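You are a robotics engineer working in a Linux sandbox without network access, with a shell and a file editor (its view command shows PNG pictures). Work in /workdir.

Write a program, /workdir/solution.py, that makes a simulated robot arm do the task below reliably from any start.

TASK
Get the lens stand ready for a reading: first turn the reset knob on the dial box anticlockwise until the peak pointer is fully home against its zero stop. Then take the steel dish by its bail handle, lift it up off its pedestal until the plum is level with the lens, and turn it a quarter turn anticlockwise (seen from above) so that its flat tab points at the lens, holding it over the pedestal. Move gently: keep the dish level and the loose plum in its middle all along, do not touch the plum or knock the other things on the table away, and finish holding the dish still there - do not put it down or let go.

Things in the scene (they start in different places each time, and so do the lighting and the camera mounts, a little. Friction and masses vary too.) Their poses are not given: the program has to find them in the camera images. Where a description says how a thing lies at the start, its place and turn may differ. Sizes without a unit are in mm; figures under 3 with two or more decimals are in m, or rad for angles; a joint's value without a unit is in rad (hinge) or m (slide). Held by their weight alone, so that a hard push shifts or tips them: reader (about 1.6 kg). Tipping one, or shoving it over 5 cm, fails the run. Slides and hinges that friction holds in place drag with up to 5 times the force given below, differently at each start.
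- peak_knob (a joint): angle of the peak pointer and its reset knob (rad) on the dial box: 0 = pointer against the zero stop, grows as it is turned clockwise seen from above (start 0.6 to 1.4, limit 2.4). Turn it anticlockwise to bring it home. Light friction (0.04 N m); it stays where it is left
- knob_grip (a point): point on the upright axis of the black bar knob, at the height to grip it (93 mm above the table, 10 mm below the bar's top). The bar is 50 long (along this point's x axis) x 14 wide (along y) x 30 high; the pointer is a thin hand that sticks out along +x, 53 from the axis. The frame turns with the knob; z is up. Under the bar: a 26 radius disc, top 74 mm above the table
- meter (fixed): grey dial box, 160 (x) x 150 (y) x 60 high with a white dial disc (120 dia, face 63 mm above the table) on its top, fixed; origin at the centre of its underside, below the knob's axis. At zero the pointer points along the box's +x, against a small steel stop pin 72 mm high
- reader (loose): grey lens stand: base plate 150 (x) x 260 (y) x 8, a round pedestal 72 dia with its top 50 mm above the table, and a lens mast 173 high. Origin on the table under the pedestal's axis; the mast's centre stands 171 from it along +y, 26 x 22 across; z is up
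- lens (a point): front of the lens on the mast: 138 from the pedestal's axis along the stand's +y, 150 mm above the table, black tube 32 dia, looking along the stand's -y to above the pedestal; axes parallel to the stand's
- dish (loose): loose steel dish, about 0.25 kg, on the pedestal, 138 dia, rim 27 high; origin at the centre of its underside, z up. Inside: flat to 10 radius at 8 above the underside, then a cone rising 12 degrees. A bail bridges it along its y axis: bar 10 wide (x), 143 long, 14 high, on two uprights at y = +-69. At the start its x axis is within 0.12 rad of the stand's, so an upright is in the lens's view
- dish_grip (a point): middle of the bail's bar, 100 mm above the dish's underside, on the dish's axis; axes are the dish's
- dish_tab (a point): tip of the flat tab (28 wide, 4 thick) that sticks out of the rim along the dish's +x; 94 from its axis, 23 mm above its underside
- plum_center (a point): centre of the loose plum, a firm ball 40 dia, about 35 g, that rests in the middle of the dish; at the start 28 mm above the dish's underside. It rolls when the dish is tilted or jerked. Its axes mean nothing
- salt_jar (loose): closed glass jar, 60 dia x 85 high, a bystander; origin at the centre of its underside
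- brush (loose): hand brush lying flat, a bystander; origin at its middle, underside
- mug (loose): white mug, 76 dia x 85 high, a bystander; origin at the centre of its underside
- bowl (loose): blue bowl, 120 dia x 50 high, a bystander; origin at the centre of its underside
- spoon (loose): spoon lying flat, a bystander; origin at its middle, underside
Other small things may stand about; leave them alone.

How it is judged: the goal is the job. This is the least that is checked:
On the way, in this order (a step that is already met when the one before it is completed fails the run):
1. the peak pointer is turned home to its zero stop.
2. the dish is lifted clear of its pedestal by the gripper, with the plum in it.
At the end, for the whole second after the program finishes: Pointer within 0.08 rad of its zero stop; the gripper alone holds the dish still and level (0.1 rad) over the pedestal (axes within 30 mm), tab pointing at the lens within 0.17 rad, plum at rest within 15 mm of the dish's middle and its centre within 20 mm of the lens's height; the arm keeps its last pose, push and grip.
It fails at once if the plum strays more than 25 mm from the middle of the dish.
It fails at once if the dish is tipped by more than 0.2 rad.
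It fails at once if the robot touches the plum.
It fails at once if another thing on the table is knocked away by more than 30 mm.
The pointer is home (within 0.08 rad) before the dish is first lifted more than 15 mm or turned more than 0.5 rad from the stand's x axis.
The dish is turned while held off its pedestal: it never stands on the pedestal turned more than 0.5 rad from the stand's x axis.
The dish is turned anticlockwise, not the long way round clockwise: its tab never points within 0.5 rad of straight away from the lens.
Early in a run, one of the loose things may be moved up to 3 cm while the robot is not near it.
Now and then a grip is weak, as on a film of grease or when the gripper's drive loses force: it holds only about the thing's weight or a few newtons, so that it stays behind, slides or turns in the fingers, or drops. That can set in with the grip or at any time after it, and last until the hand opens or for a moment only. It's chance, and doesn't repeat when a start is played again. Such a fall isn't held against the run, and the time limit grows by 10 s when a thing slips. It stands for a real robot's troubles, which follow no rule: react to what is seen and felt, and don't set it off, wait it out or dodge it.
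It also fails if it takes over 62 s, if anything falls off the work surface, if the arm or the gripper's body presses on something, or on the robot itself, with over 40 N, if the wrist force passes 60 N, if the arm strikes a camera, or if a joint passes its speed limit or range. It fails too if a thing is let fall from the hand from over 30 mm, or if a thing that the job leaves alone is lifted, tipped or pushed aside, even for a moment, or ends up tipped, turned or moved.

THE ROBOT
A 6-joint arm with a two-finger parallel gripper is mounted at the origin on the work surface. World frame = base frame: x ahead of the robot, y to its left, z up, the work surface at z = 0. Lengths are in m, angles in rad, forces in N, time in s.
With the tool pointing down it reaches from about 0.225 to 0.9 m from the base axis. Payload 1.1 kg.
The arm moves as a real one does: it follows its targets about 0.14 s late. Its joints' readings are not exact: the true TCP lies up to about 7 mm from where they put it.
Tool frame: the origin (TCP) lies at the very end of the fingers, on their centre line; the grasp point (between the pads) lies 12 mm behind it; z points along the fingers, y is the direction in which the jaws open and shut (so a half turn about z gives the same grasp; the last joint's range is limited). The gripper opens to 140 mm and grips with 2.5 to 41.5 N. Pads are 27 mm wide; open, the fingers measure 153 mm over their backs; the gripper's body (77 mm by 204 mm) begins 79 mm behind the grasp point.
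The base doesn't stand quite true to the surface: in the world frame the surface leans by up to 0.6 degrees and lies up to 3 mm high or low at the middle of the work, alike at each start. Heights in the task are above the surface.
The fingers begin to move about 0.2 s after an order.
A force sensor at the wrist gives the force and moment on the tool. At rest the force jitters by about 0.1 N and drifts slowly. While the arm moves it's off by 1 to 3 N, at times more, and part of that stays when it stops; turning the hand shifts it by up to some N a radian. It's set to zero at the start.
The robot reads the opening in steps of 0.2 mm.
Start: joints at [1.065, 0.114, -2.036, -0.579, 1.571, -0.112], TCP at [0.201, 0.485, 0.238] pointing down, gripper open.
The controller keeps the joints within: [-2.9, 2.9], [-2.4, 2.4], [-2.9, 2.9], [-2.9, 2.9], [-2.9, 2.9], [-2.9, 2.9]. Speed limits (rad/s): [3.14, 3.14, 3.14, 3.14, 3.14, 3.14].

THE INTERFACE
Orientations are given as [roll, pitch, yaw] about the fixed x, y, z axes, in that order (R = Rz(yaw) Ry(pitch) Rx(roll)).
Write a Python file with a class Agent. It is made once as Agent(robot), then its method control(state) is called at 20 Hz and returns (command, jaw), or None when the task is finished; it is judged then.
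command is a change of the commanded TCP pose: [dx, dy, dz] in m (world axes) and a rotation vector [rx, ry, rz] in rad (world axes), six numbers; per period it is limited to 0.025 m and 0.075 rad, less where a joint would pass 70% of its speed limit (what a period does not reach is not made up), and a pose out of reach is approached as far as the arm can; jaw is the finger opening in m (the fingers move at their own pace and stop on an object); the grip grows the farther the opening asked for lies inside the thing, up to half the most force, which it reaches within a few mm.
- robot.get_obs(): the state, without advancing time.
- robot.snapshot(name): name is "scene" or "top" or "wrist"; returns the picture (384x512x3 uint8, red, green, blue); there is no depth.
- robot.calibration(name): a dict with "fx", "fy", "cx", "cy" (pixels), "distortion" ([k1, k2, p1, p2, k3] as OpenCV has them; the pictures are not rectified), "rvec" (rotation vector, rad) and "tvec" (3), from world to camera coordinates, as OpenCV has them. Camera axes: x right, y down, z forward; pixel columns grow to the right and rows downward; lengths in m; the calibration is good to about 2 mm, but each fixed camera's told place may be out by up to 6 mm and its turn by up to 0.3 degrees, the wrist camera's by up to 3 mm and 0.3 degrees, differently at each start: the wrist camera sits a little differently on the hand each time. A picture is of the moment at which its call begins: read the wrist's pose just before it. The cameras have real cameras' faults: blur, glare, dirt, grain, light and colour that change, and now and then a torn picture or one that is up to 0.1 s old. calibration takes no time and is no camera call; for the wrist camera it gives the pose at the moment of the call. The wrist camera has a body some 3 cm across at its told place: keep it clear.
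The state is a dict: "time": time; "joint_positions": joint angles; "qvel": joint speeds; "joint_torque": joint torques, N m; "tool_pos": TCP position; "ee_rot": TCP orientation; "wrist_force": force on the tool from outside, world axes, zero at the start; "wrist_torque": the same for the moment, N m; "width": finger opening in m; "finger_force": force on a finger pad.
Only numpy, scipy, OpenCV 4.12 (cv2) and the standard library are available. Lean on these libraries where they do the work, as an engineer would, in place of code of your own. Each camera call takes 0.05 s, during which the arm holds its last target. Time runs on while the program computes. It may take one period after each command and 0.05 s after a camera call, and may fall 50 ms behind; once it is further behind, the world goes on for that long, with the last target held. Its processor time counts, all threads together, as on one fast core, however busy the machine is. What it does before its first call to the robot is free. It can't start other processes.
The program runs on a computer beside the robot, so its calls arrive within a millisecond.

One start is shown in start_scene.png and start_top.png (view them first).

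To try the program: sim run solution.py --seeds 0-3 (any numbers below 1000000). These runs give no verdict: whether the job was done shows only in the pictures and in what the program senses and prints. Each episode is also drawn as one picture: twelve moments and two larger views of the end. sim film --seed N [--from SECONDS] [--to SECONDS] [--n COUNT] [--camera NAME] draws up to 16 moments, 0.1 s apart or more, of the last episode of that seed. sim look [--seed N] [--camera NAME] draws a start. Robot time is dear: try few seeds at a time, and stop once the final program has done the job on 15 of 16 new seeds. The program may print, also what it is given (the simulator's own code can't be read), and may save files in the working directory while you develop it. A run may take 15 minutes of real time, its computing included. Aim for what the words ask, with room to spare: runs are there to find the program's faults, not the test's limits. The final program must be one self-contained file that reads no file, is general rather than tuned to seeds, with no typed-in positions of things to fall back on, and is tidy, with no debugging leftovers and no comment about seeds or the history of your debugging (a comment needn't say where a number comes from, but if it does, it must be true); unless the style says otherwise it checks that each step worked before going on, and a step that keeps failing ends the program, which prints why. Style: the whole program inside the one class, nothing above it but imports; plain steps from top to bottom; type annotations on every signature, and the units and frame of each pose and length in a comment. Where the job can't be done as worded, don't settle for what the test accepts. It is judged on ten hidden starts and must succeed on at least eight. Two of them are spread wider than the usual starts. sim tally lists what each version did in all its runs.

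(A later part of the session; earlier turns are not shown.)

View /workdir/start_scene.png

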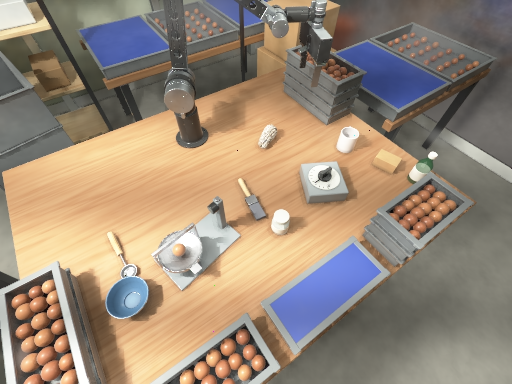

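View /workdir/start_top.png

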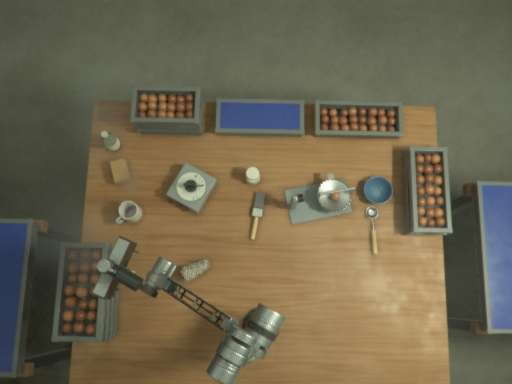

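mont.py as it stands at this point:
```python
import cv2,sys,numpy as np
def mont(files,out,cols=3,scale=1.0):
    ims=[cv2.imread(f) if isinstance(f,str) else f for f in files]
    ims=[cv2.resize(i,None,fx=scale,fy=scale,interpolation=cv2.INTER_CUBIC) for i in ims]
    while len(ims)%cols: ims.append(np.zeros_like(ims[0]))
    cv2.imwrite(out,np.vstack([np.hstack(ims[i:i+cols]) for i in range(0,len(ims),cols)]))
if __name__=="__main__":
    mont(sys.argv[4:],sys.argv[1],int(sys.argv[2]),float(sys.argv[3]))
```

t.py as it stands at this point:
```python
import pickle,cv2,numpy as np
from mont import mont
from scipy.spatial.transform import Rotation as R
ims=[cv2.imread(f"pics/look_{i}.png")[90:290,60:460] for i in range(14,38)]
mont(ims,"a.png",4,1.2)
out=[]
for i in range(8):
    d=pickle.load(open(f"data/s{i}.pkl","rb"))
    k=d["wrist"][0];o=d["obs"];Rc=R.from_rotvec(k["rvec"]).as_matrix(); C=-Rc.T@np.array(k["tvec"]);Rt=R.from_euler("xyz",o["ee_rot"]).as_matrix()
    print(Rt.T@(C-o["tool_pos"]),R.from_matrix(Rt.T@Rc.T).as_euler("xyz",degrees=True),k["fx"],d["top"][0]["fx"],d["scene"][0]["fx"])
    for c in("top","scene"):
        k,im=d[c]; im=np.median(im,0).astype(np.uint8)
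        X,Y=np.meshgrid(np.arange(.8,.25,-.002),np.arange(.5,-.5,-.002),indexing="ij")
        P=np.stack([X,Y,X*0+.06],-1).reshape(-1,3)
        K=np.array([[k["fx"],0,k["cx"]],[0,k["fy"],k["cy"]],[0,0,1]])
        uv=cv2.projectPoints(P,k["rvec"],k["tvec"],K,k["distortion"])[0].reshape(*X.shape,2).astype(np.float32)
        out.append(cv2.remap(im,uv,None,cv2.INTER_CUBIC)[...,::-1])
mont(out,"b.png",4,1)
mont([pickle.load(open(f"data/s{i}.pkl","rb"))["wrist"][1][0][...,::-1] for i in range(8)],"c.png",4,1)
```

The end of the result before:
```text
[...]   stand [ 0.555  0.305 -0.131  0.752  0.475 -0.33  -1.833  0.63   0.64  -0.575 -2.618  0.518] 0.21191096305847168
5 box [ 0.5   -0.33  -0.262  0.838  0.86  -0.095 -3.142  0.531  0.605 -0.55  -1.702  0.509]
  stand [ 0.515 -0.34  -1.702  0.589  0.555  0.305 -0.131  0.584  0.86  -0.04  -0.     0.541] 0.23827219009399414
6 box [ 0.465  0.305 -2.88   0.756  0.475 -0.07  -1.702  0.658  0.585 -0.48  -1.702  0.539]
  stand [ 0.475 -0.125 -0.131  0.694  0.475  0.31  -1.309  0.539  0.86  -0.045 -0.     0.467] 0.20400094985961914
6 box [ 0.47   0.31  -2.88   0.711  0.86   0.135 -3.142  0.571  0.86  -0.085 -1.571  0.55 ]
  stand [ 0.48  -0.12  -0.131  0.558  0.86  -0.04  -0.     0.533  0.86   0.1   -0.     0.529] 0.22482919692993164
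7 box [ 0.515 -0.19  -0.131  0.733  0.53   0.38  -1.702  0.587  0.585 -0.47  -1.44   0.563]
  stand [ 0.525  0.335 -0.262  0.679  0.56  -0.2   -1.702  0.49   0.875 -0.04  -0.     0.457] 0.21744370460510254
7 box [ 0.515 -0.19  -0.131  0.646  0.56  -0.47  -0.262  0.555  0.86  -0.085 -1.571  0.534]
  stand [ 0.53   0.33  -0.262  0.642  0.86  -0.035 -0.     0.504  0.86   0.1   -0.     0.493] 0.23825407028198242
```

```bash
cd /workdir; (sed -n '1,/return np.array(out)/p' coarse.py; cat <<'E'
class Agent:
    def __init__(s, robot):
        s.r=robot; s.g=s.run(); s.jaw=.14; s.shots=[]; s.log=[]
    def control(s,st):
        s.st=st; s.log.append(st)
        c=next(s.g,None)
        if c is None:
            n="data/w_%d.pkl"%(time.time()*1000%1e9); pickle.dump((s.shots,s.log),open(n,"wb")); print(n); return None
        return c,s.jaw
    def shot(s,tag,c="wrist"):
        o=s.r.get_obs();k=s.r.calibration(c); im=s.r.snapshot(c); s.shots.append((tag,k,im,o)); return k,im
    def move(s,p,yaw,T):
        st=s.r.get_obs(); dp=np.array(p)-st["tool_pos"]; dr=(R.from_euler("xyz",[np.pi,0,yaw])*R.from_euler("xyz",st["ee_rot"]).inv()).as_rotvec()
        u=np.linspace(0,1,int(T*20)+1); u=u**3*(10-15*u+6*u*u)
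        for d in np.diff(u): yield np.r_[dp,dr]*d
        for _ in range(8): yield np.zeros(6)
        print(np.round(s.st["tool_pos"]-p,4),s.st["ee_rot"].round(3),s.st["wrist_force"].round(2),s.st["wrist_torque"].round(3))
    def run(s):
        v=[s.shot("top","top")]; s.shot("scene","scene"); s.shot("start")
        st=find(v,(.15,.26),.015,0)[0]; b=[c for c in find(v,(.16,.15),.05,0) if np.hypot(*(c[:2]-st[:2]))>.17][0]
        sy=(st[2]+np.pi/2)%np.pi-np.pi/2
        print(b,st)
        e=lambda a:np.array([np.cos(a),np.sin(a)])
        yield from s.move([*(b[:2]-.0*e(0)),.24],0,2.2); s.shot("box_hi")
        yield from s.move([*b[:2],.135],-1.0,1.4); s.shot("box_lo")
        yield from s.move([*b[:2],.24],-1.0,.8)
        yield from s.move([*st[:2],.30],sy-np.pi/2,2); s.shot("stand_hi")
        d=st[:2]-.06*e(sy+np.pi/2)
        yield from s.move([*d,.19],sy-np.pi/2,1.2); s.shot("stand_lo")
        s.jaw=.05
        for _ in range(25): yield np.zeros(6)
        s.shot("stand_lo50")
E
) > probe2.py; sim run probe2.py --seeds 0-5
```

```text
seed 0: ran (12.76 s, 0.21 s of it while the program computed)
  peaks (forces smoothed over 0.04 s; joint_speed as a share of its limit): {'wrist_N': 1.01, 'joint_speed': 0.41}
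  printed:
    [ 0.6         0.18       -2.87979327  0.58483487] [ 0.545      -0.1        -0.39269908  0.77744812]
    [-0.0001  0.0005  0.0006] [ 3.141e+00 -2.000e-03  1.000e-03] [ 0.65 -0.32 -0.09] [-0.016 -0.034 -0.001]
    [ 0.0003 -0.0003  0.0001] [-3.141 -0.    -1.   ] [ 0.25 -1.45  0.05] [-0.067 -0.019 -0.003]
    [-0.0003 -0.0003 -0.0009] [ 3.14e+00  1.00e-03 -1.00e+00] [ 0.58 -1.14 -0.03] [-0.057 -0.017 -0.014]
    [0.0002 0.0006 0.0006] [-3.141 -0.    -1.963] [-0.22 -1.26  0.11] [-0.07   0.006 -0.012]
    [ 0.0002 -0.0002  0.0005] [-3.141 -0.    -1.964] [-0.43 -1.45  0.22] [-0.083  0.016 -0.024]
    data/w_218462064.pkl
seed 1: ran (12.77 s, 0.23 s of it while the program computed)
  peaks (forces smoothed over 0.04 s; joint_speed as a share of its limit): {'wrist_N': 0.99, 'joint_speed': 0.39}
  printed:
    [ 0.57       -0.125      -0.13089969  0.88424772] [ 0.54        0.235      -2.74889357  0.85852081]
    [-0.0244  0.041   0.0005] [ 3.141e+00 -2.000e-03  1.000e-03] [-0.99  0.14 -0.21] [-0.021 -0.005 -0.005]
    [ 0.0002 -0.0004  0.0001] [-3.141 -0.    -1.001] [-0.69  0.66 -0.08] [-0.037  0.001 -0.011]
    [-0.0004 -0.0002 -0.0009] [ 3.141e+00  1.000e-03 -1.001e+00] [-0.82  0.28  0.2 ] [-0.022 -0.008 -0.025]
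    [ 0.0004 -0.0002  0.0007] [-3.141e+00 -1.000e-03 -1.178e+00] [-0.65  0.5  -0.17] [-0.019  0.001 -0.029]
    [0.     0.0005 0.0005] [-3.141 -0.    -1.177] [-0.92  0.69  0.37] [-0.032  0.004 -0.027]
    data/w_218462036.pkl
seed 2: ran (12.76 s, 0.21 s of it while the program computed)
  peaks (forces smoothed over 0.04 s; joint_speed as a share of its limit): {'wrist_N': 0.94, 'joint_speed': 0.41}
  printed:
    [ 0.485       0.175      -0.78539816  0.76982194] [ 0.575      -0.225      -0.26179939  0.70018536]
    [-0.      0.0004  0.0005] [ 3.141e+00 -2.000e-03  0.000e+00] [-0.3  -0.09  0.06] [-0.018 -0.009 -0.   ]
    [ 0.0003 -0.0002  0.0002] [-3.141 -0.    -1.   ] [-0.21  0.32 -0.19] [-0.018 -0.016  0.008]
    [-0.0003 -0.0003 -0.0009] [ 3.14e+00  1.00e-03 -1.00e+00] [-0.46 -0.38  0.33] [-0.027 -0.012  0.014]
    [0.0002 0.0007 0.0008] [-3.14  -0.    -1.832] [-0.16  0.23 -0.11] [-0.018 -0.011 -0.006]
    [ 0.0002 -0.0002  0.0004] [-3.141 -0.    -1.833] [-0.32  0.12 -0.17] [-0.035  0.006 -0.001]
    data/w_218462043.pkl
seed 3: ran (12.76 s, 0.21 s of it while the program computed)
  peaks (forces smoothed over 0.04 s; joint_speed as a share of its limit): {'wrist_N': 0.96, 'joint_speed': 0.46}
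  printed:
    [ 0.475      -0.34       -0.26179939  0.81514329] [ 0.46        0.365      -3.01069296  0.6244328 ]
    [-0.0459  0.1391  0.0004] [ 3.141e+00 -2.000e-03  1.000e-03] [ 0.06 -0.42 -0.05] [-0.019 -0.012 -0.004]
    [ 0.     -0.0003 -0.    ] [-3.141  0.    -1.001] [-0.02 -0.23 -0.04] [-0.03  -0.007  0.002]
    [-0.0003 -0.0001 -0.0007] [ 3.141e+00  1.000e-03 -1.001e+00] [-0.32 -0.47 -0.04] [-0.033 -0.023  0.004]
    [ 0.002  -0.0781 -0.006 ] [-3.141e+00 -1.000e-03 -1.440e+00] [-0.34 -0.48 -0.12] [-0.042  0.002  0.005]
    [0.     0.0005 0.0004] [-3.141  0.    -1.439] [-0.23 -0.17 -0.35] [-0.017 -0.001  0.001]
    data/w_218462016.pkl
seed 4: ran (12.74 s, 0.19 s of it while the program computed)
  peaks (forces smoothed over 0.04 s; joint_speed as a share of its limit): {'wrist_N': 0.97, 'joint_speed': 0.41}
  printed:
    [ 0.505       0.21       -3.01069296  0.75349557] [ 0.605      -0.1        -0.26179939  0.70905215]
    [-0.0001  0.0004  0.0006] [ 3.141e+00 -2.000e-03  0.000e+00] [ 0.09  0.96 -0.04] [ 0.    -0.014 -0.012]
    [ 0.0003 -0.0002  0.0002] [-3.141 -0.    -1.   ] [0.34 0.49 0.28] [-0.014 -0.026 -0.003]
    [-0.0003 -0.0003 -0.0009] [ 3.14e+00  1.00e-03 -1.00e+00] [ 0.57  0.62 -0.1 ] [ 0.002 -0.011 -0.006]
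    [0.0001 0.0006 0.0007] [-3.14  -0.    -1.832] [0.6  0.96 0.09] [-0.007 -0.032 -0.015]
    [ 0.0002 -0.0002  0.0005] [-3.141 -0.    -1.833] [0.61 0.27 0.12] [-0.006 -0.012 -0.009]
    data/w_218469367.pkl
seed 5: ran (12.74 s, 0.19 s of it while the program computed)
  peaks (forces smoothed over 0.04 s; joint_speed as a share of its limit): {'wrist_N': 0.96, 'joint_speed': 0.51}
  printed:
    [ 0.5        -0.33       -0.26179939  0.90024072] [ 0.555       0.305      -0.13089969  0.75169057]
    [-0.0499  0.1368  0.0004] [ 3.141e+00 -2.000e-03  1.000e-03] [ 0.33 -0.02 -0.17] [-0.01  -0.046 -0.005]
    [ 0.     -0.0003 -0.0001] [-3.141  0.    -1.001] [ 0.63 -0.58 -0.11] [-0.066 -0.048 -0.012]
    [-0.0003 -0.0002 -0.0007] [ 3.141e+00  1.000e-03 -1.001e+00] [ 0.86 -0.78 -0.18] [-0.066 -0.044 -0.027]
    [-0.0031 -0.0393 -0.003 ] [-3.141e+00 -1.000e-03 -1.702e+00] [ 0.4  -0.58 -0.1 ] [-0.045 -0.016 -0.035]
    [0.0001 0.0006 0.0003] [-3.141  0.    -1.701] [ 0.35 -0.4   0.1 ] [-0.066 -0.035 -0.022]
    data/w_218469406.pkl
seed 0 drawn, picture: /workdir/pics/film_15_0.png
seed 1 drawn, picture: /workdir/pics/film_15_1.png
seed 2 drawn, picture: /workdir/pics/film_15_2.png
seed 3 drawn, picture: /workdir/pics/film_15_3.png
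seed 4 drawn, picture: /workdir/pics/film_15_4.png
seed 5 drawn, picture: /workdir/pics/film_15_5.png
6 run
```

```bash
cd /workdir; i=0; for n in 218462064 218462036 218462043 218462016 218469367 218469406; do mv data/w_$n.pkl data/w$i.pkl; i=$((i+1)); done
cat > t.py <<'E'
import pickle,cv2,numpy as np
from mont import mont
D=[{t:(k,im,o) for t,k,im,o in pickle.load(open(f"data/w{i}.pkl","rb"))[0]} for i in range(6)]
mont([d[t][1][...,::-1] for d in D for t in("box_hi","box_lo")],"a.png",4,1)
mont([d[t][1][...,::-1] for d in D for t in("stand_hi","stand_lo")],"b.png",4,1)
mont([D[1]["box_lo"][1][...,::-1],D[4]["stand_lo50"][1][...,::-1],D[4]["stand_hi"][1][...,::-1],D[5]["start"][1][...,::-1]],"c.png",2,2)
E
python3 t.py
```

View /workdir/a.png

View /workdir/b.png

View /workdir/c.png

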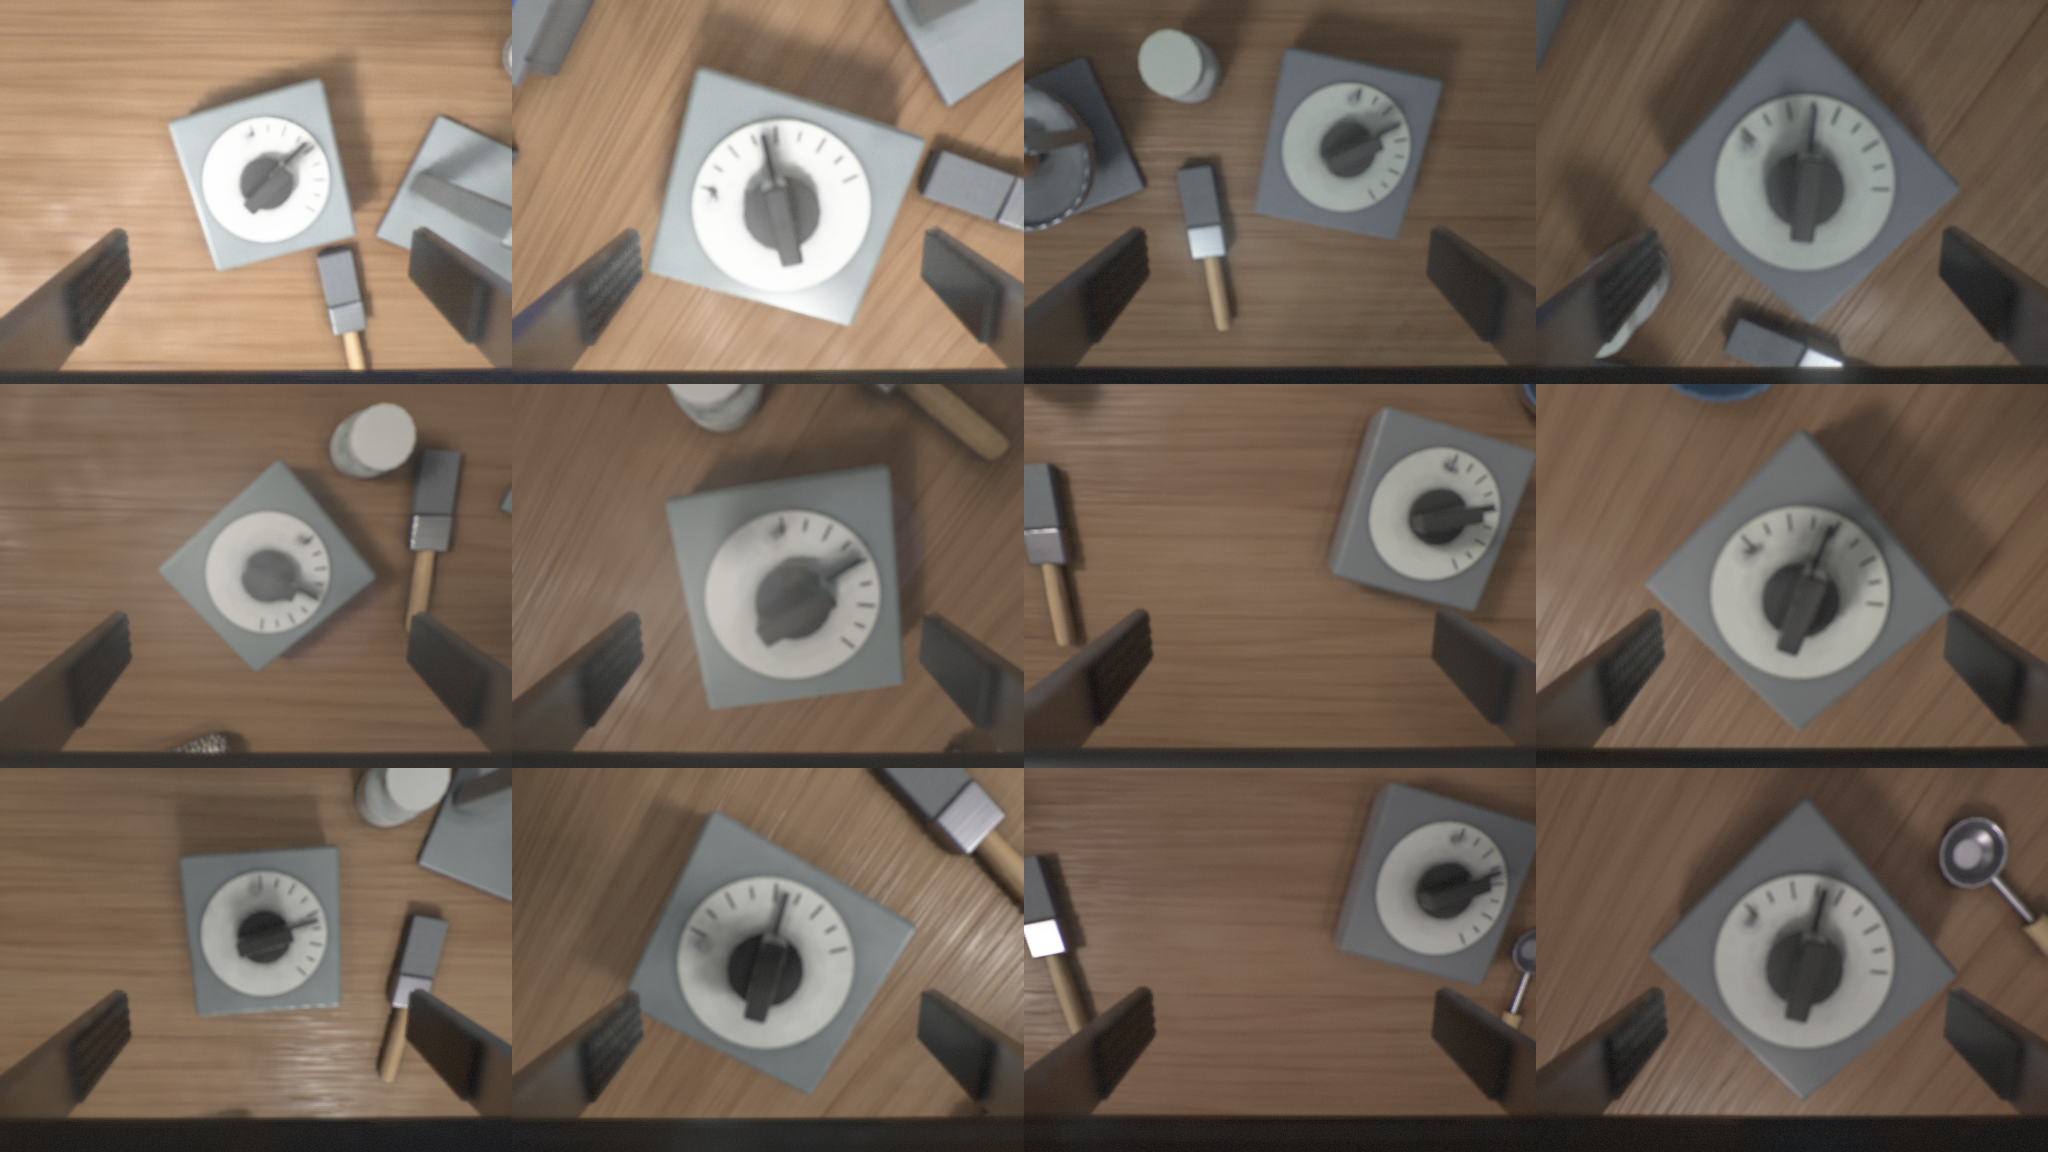

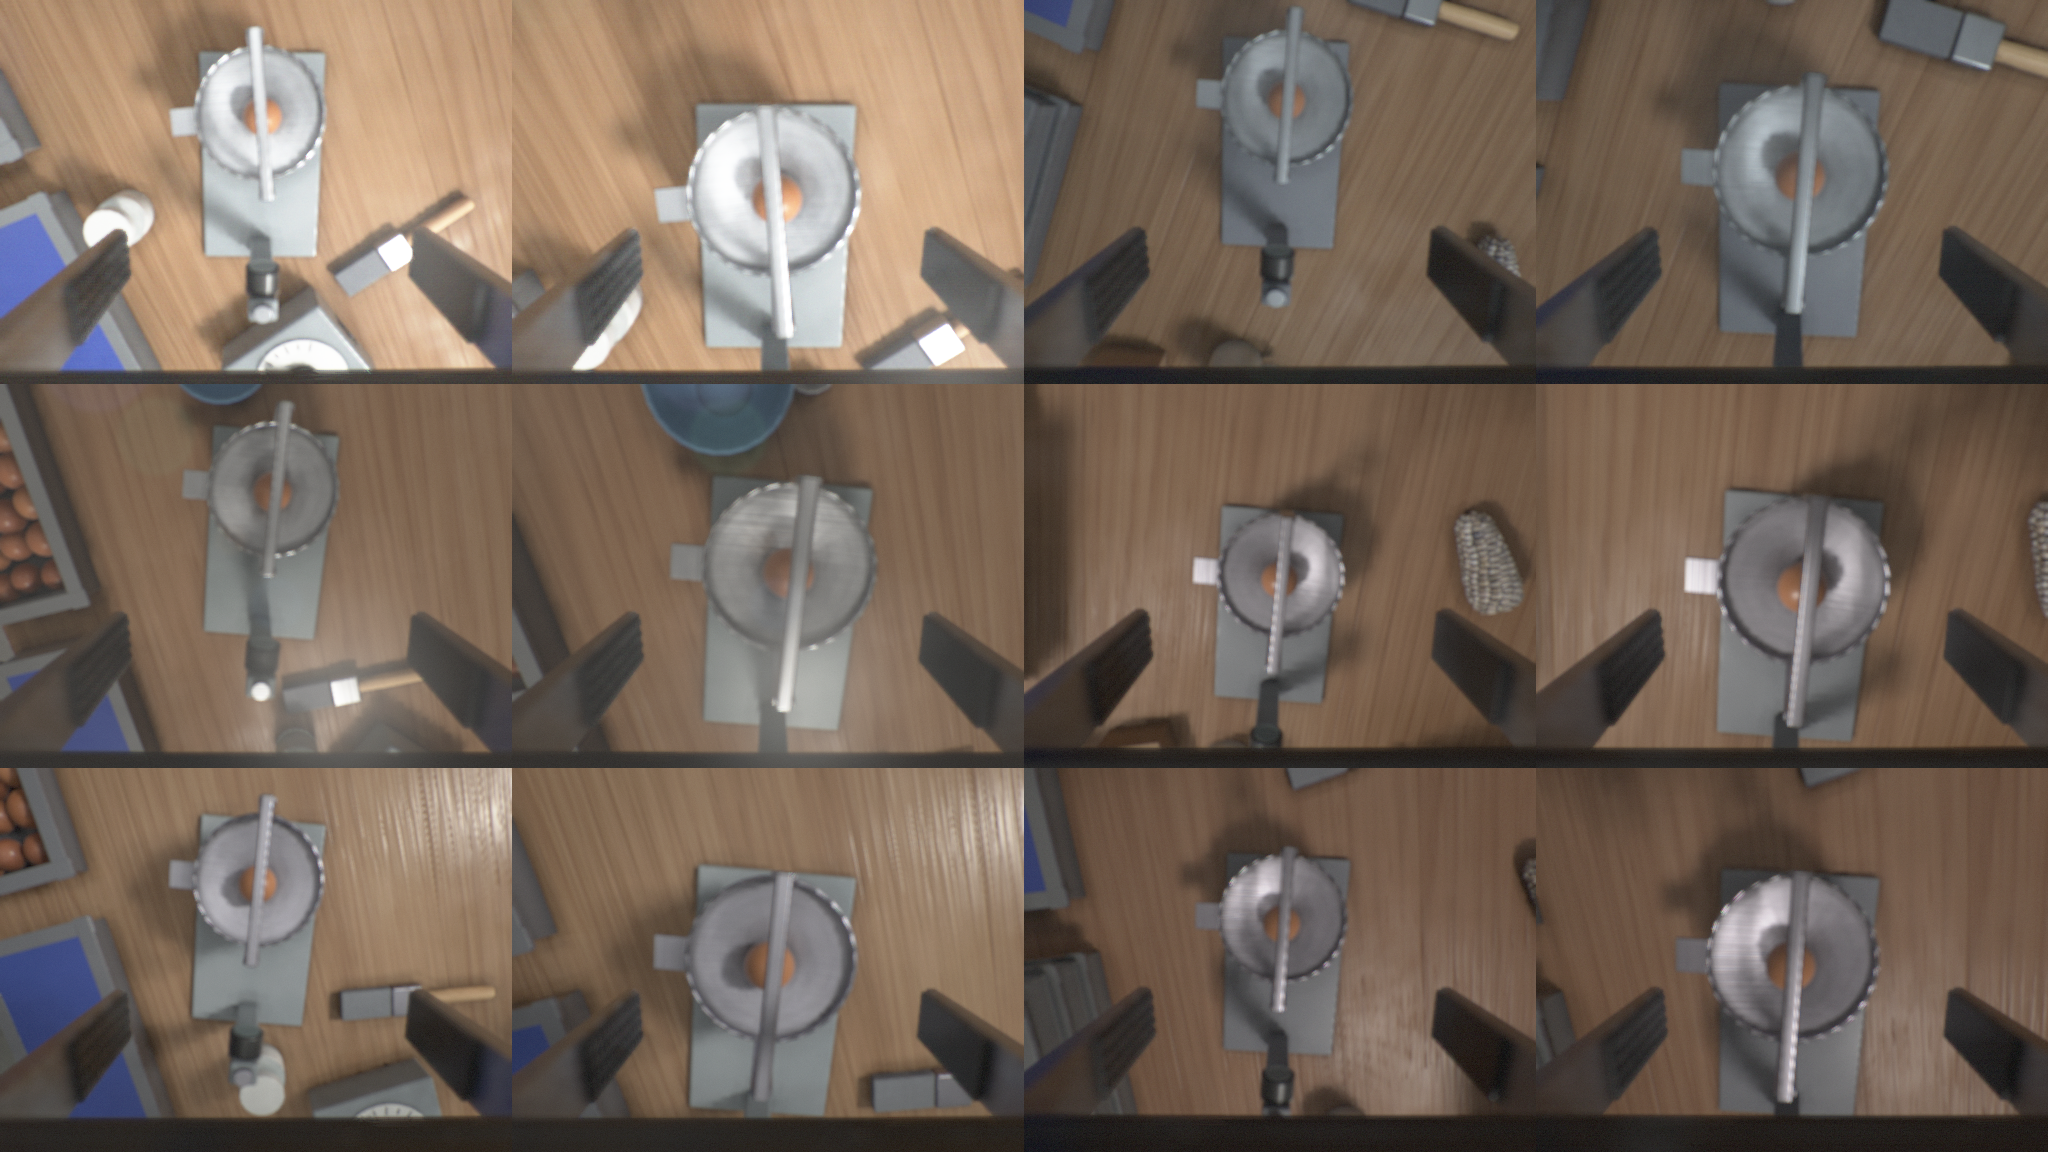

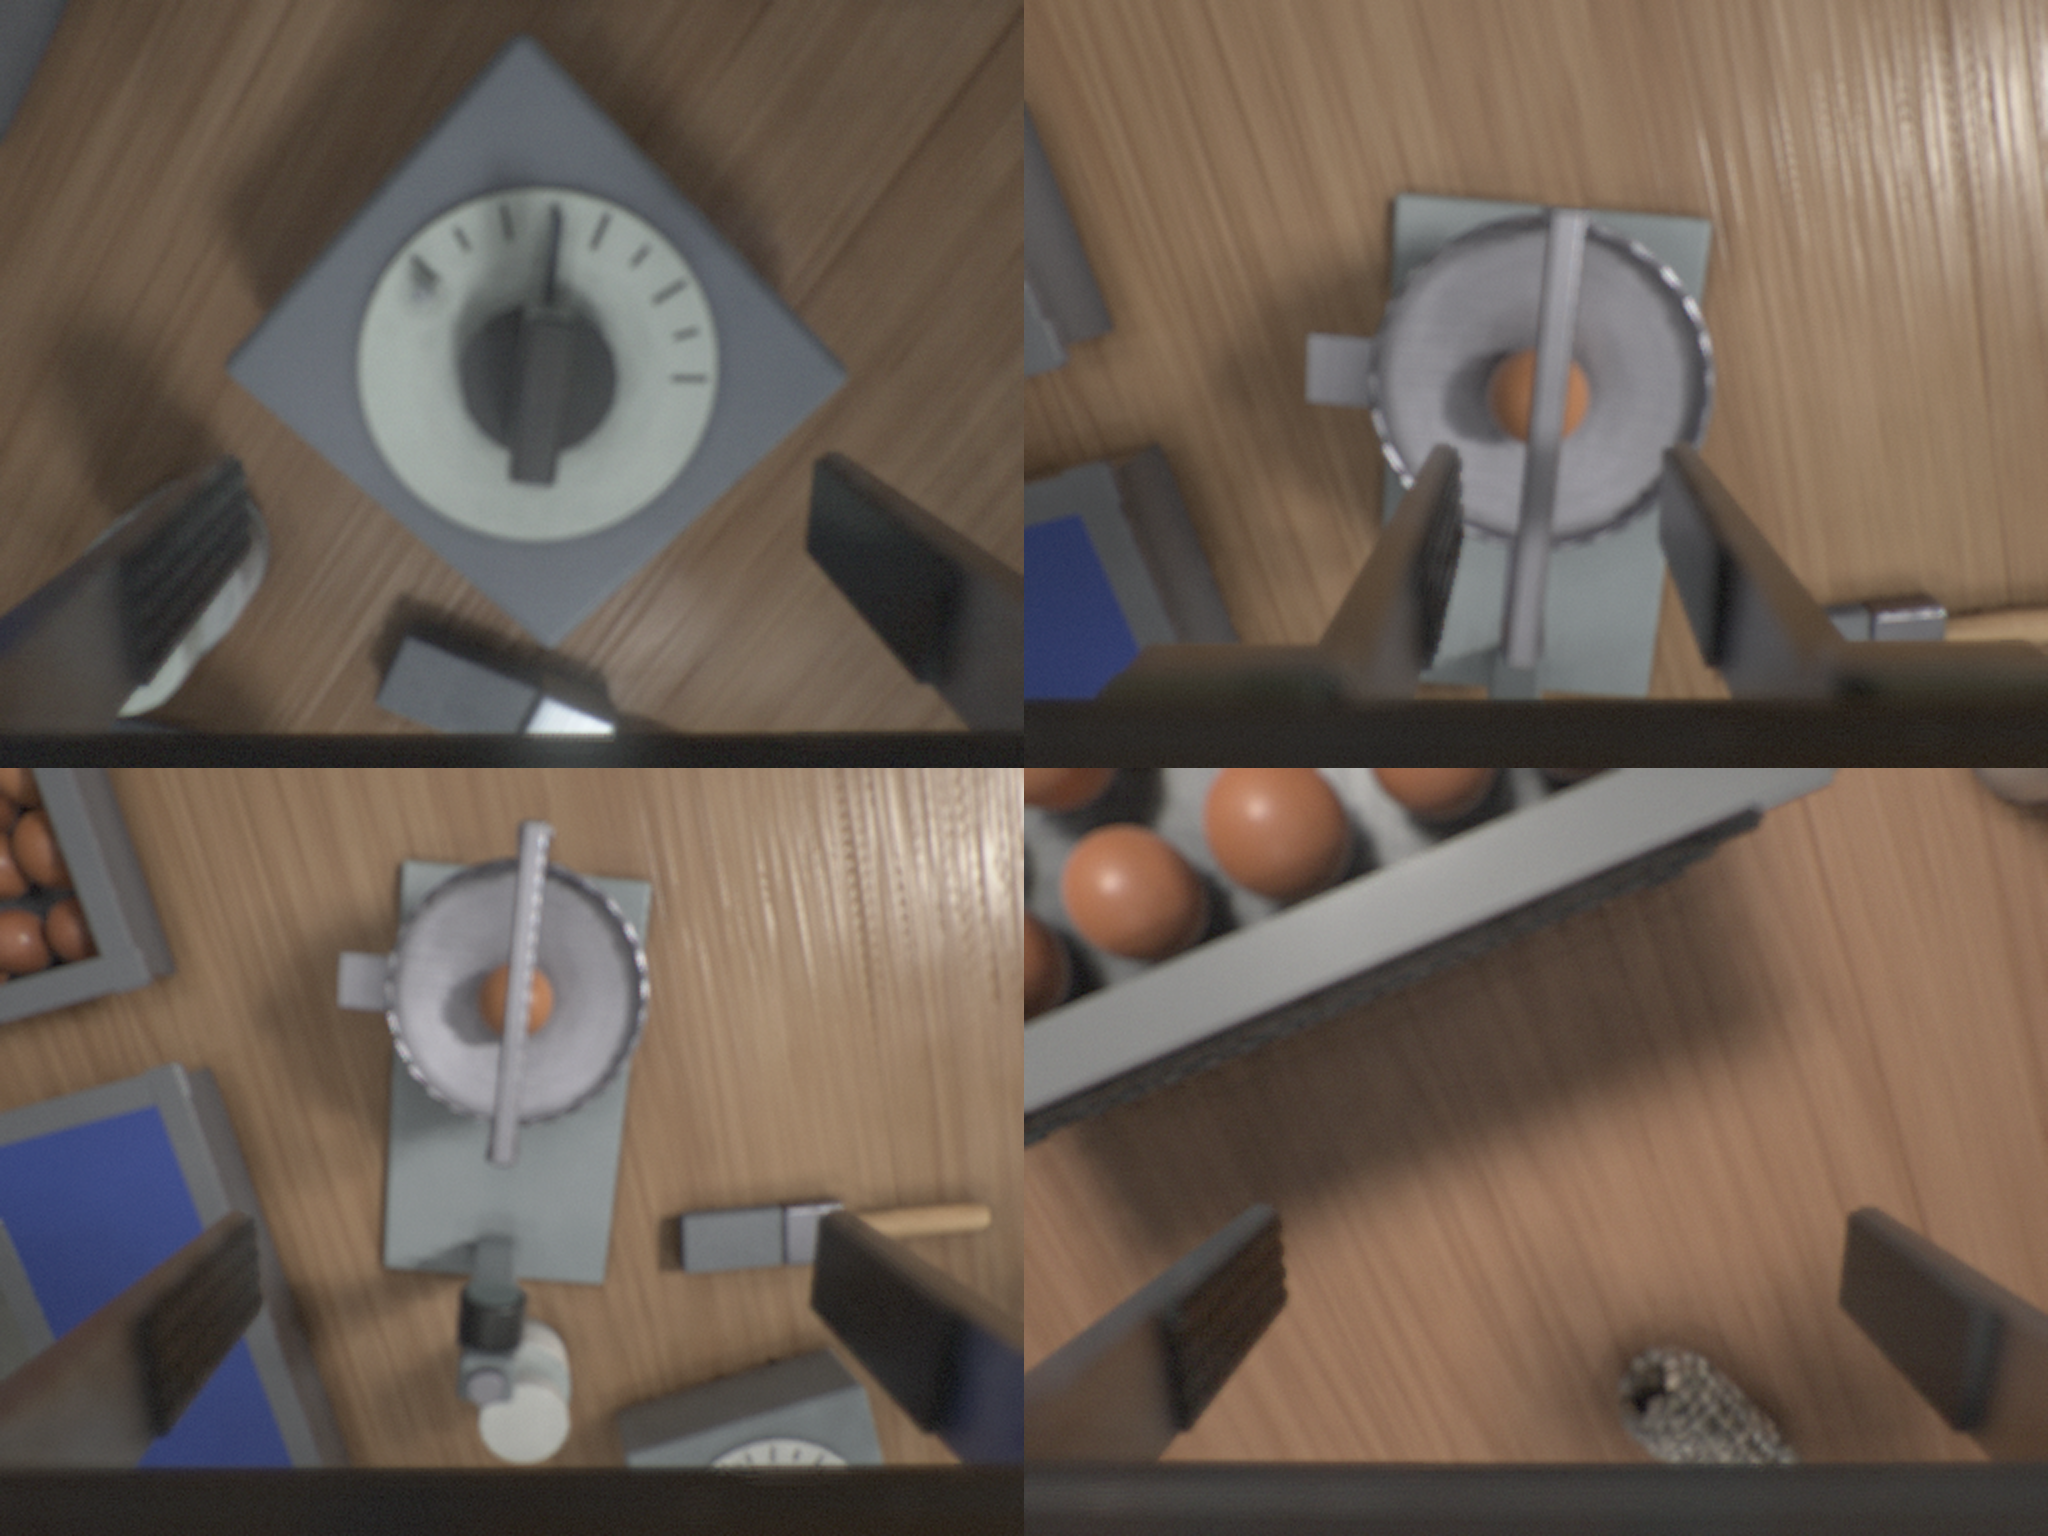

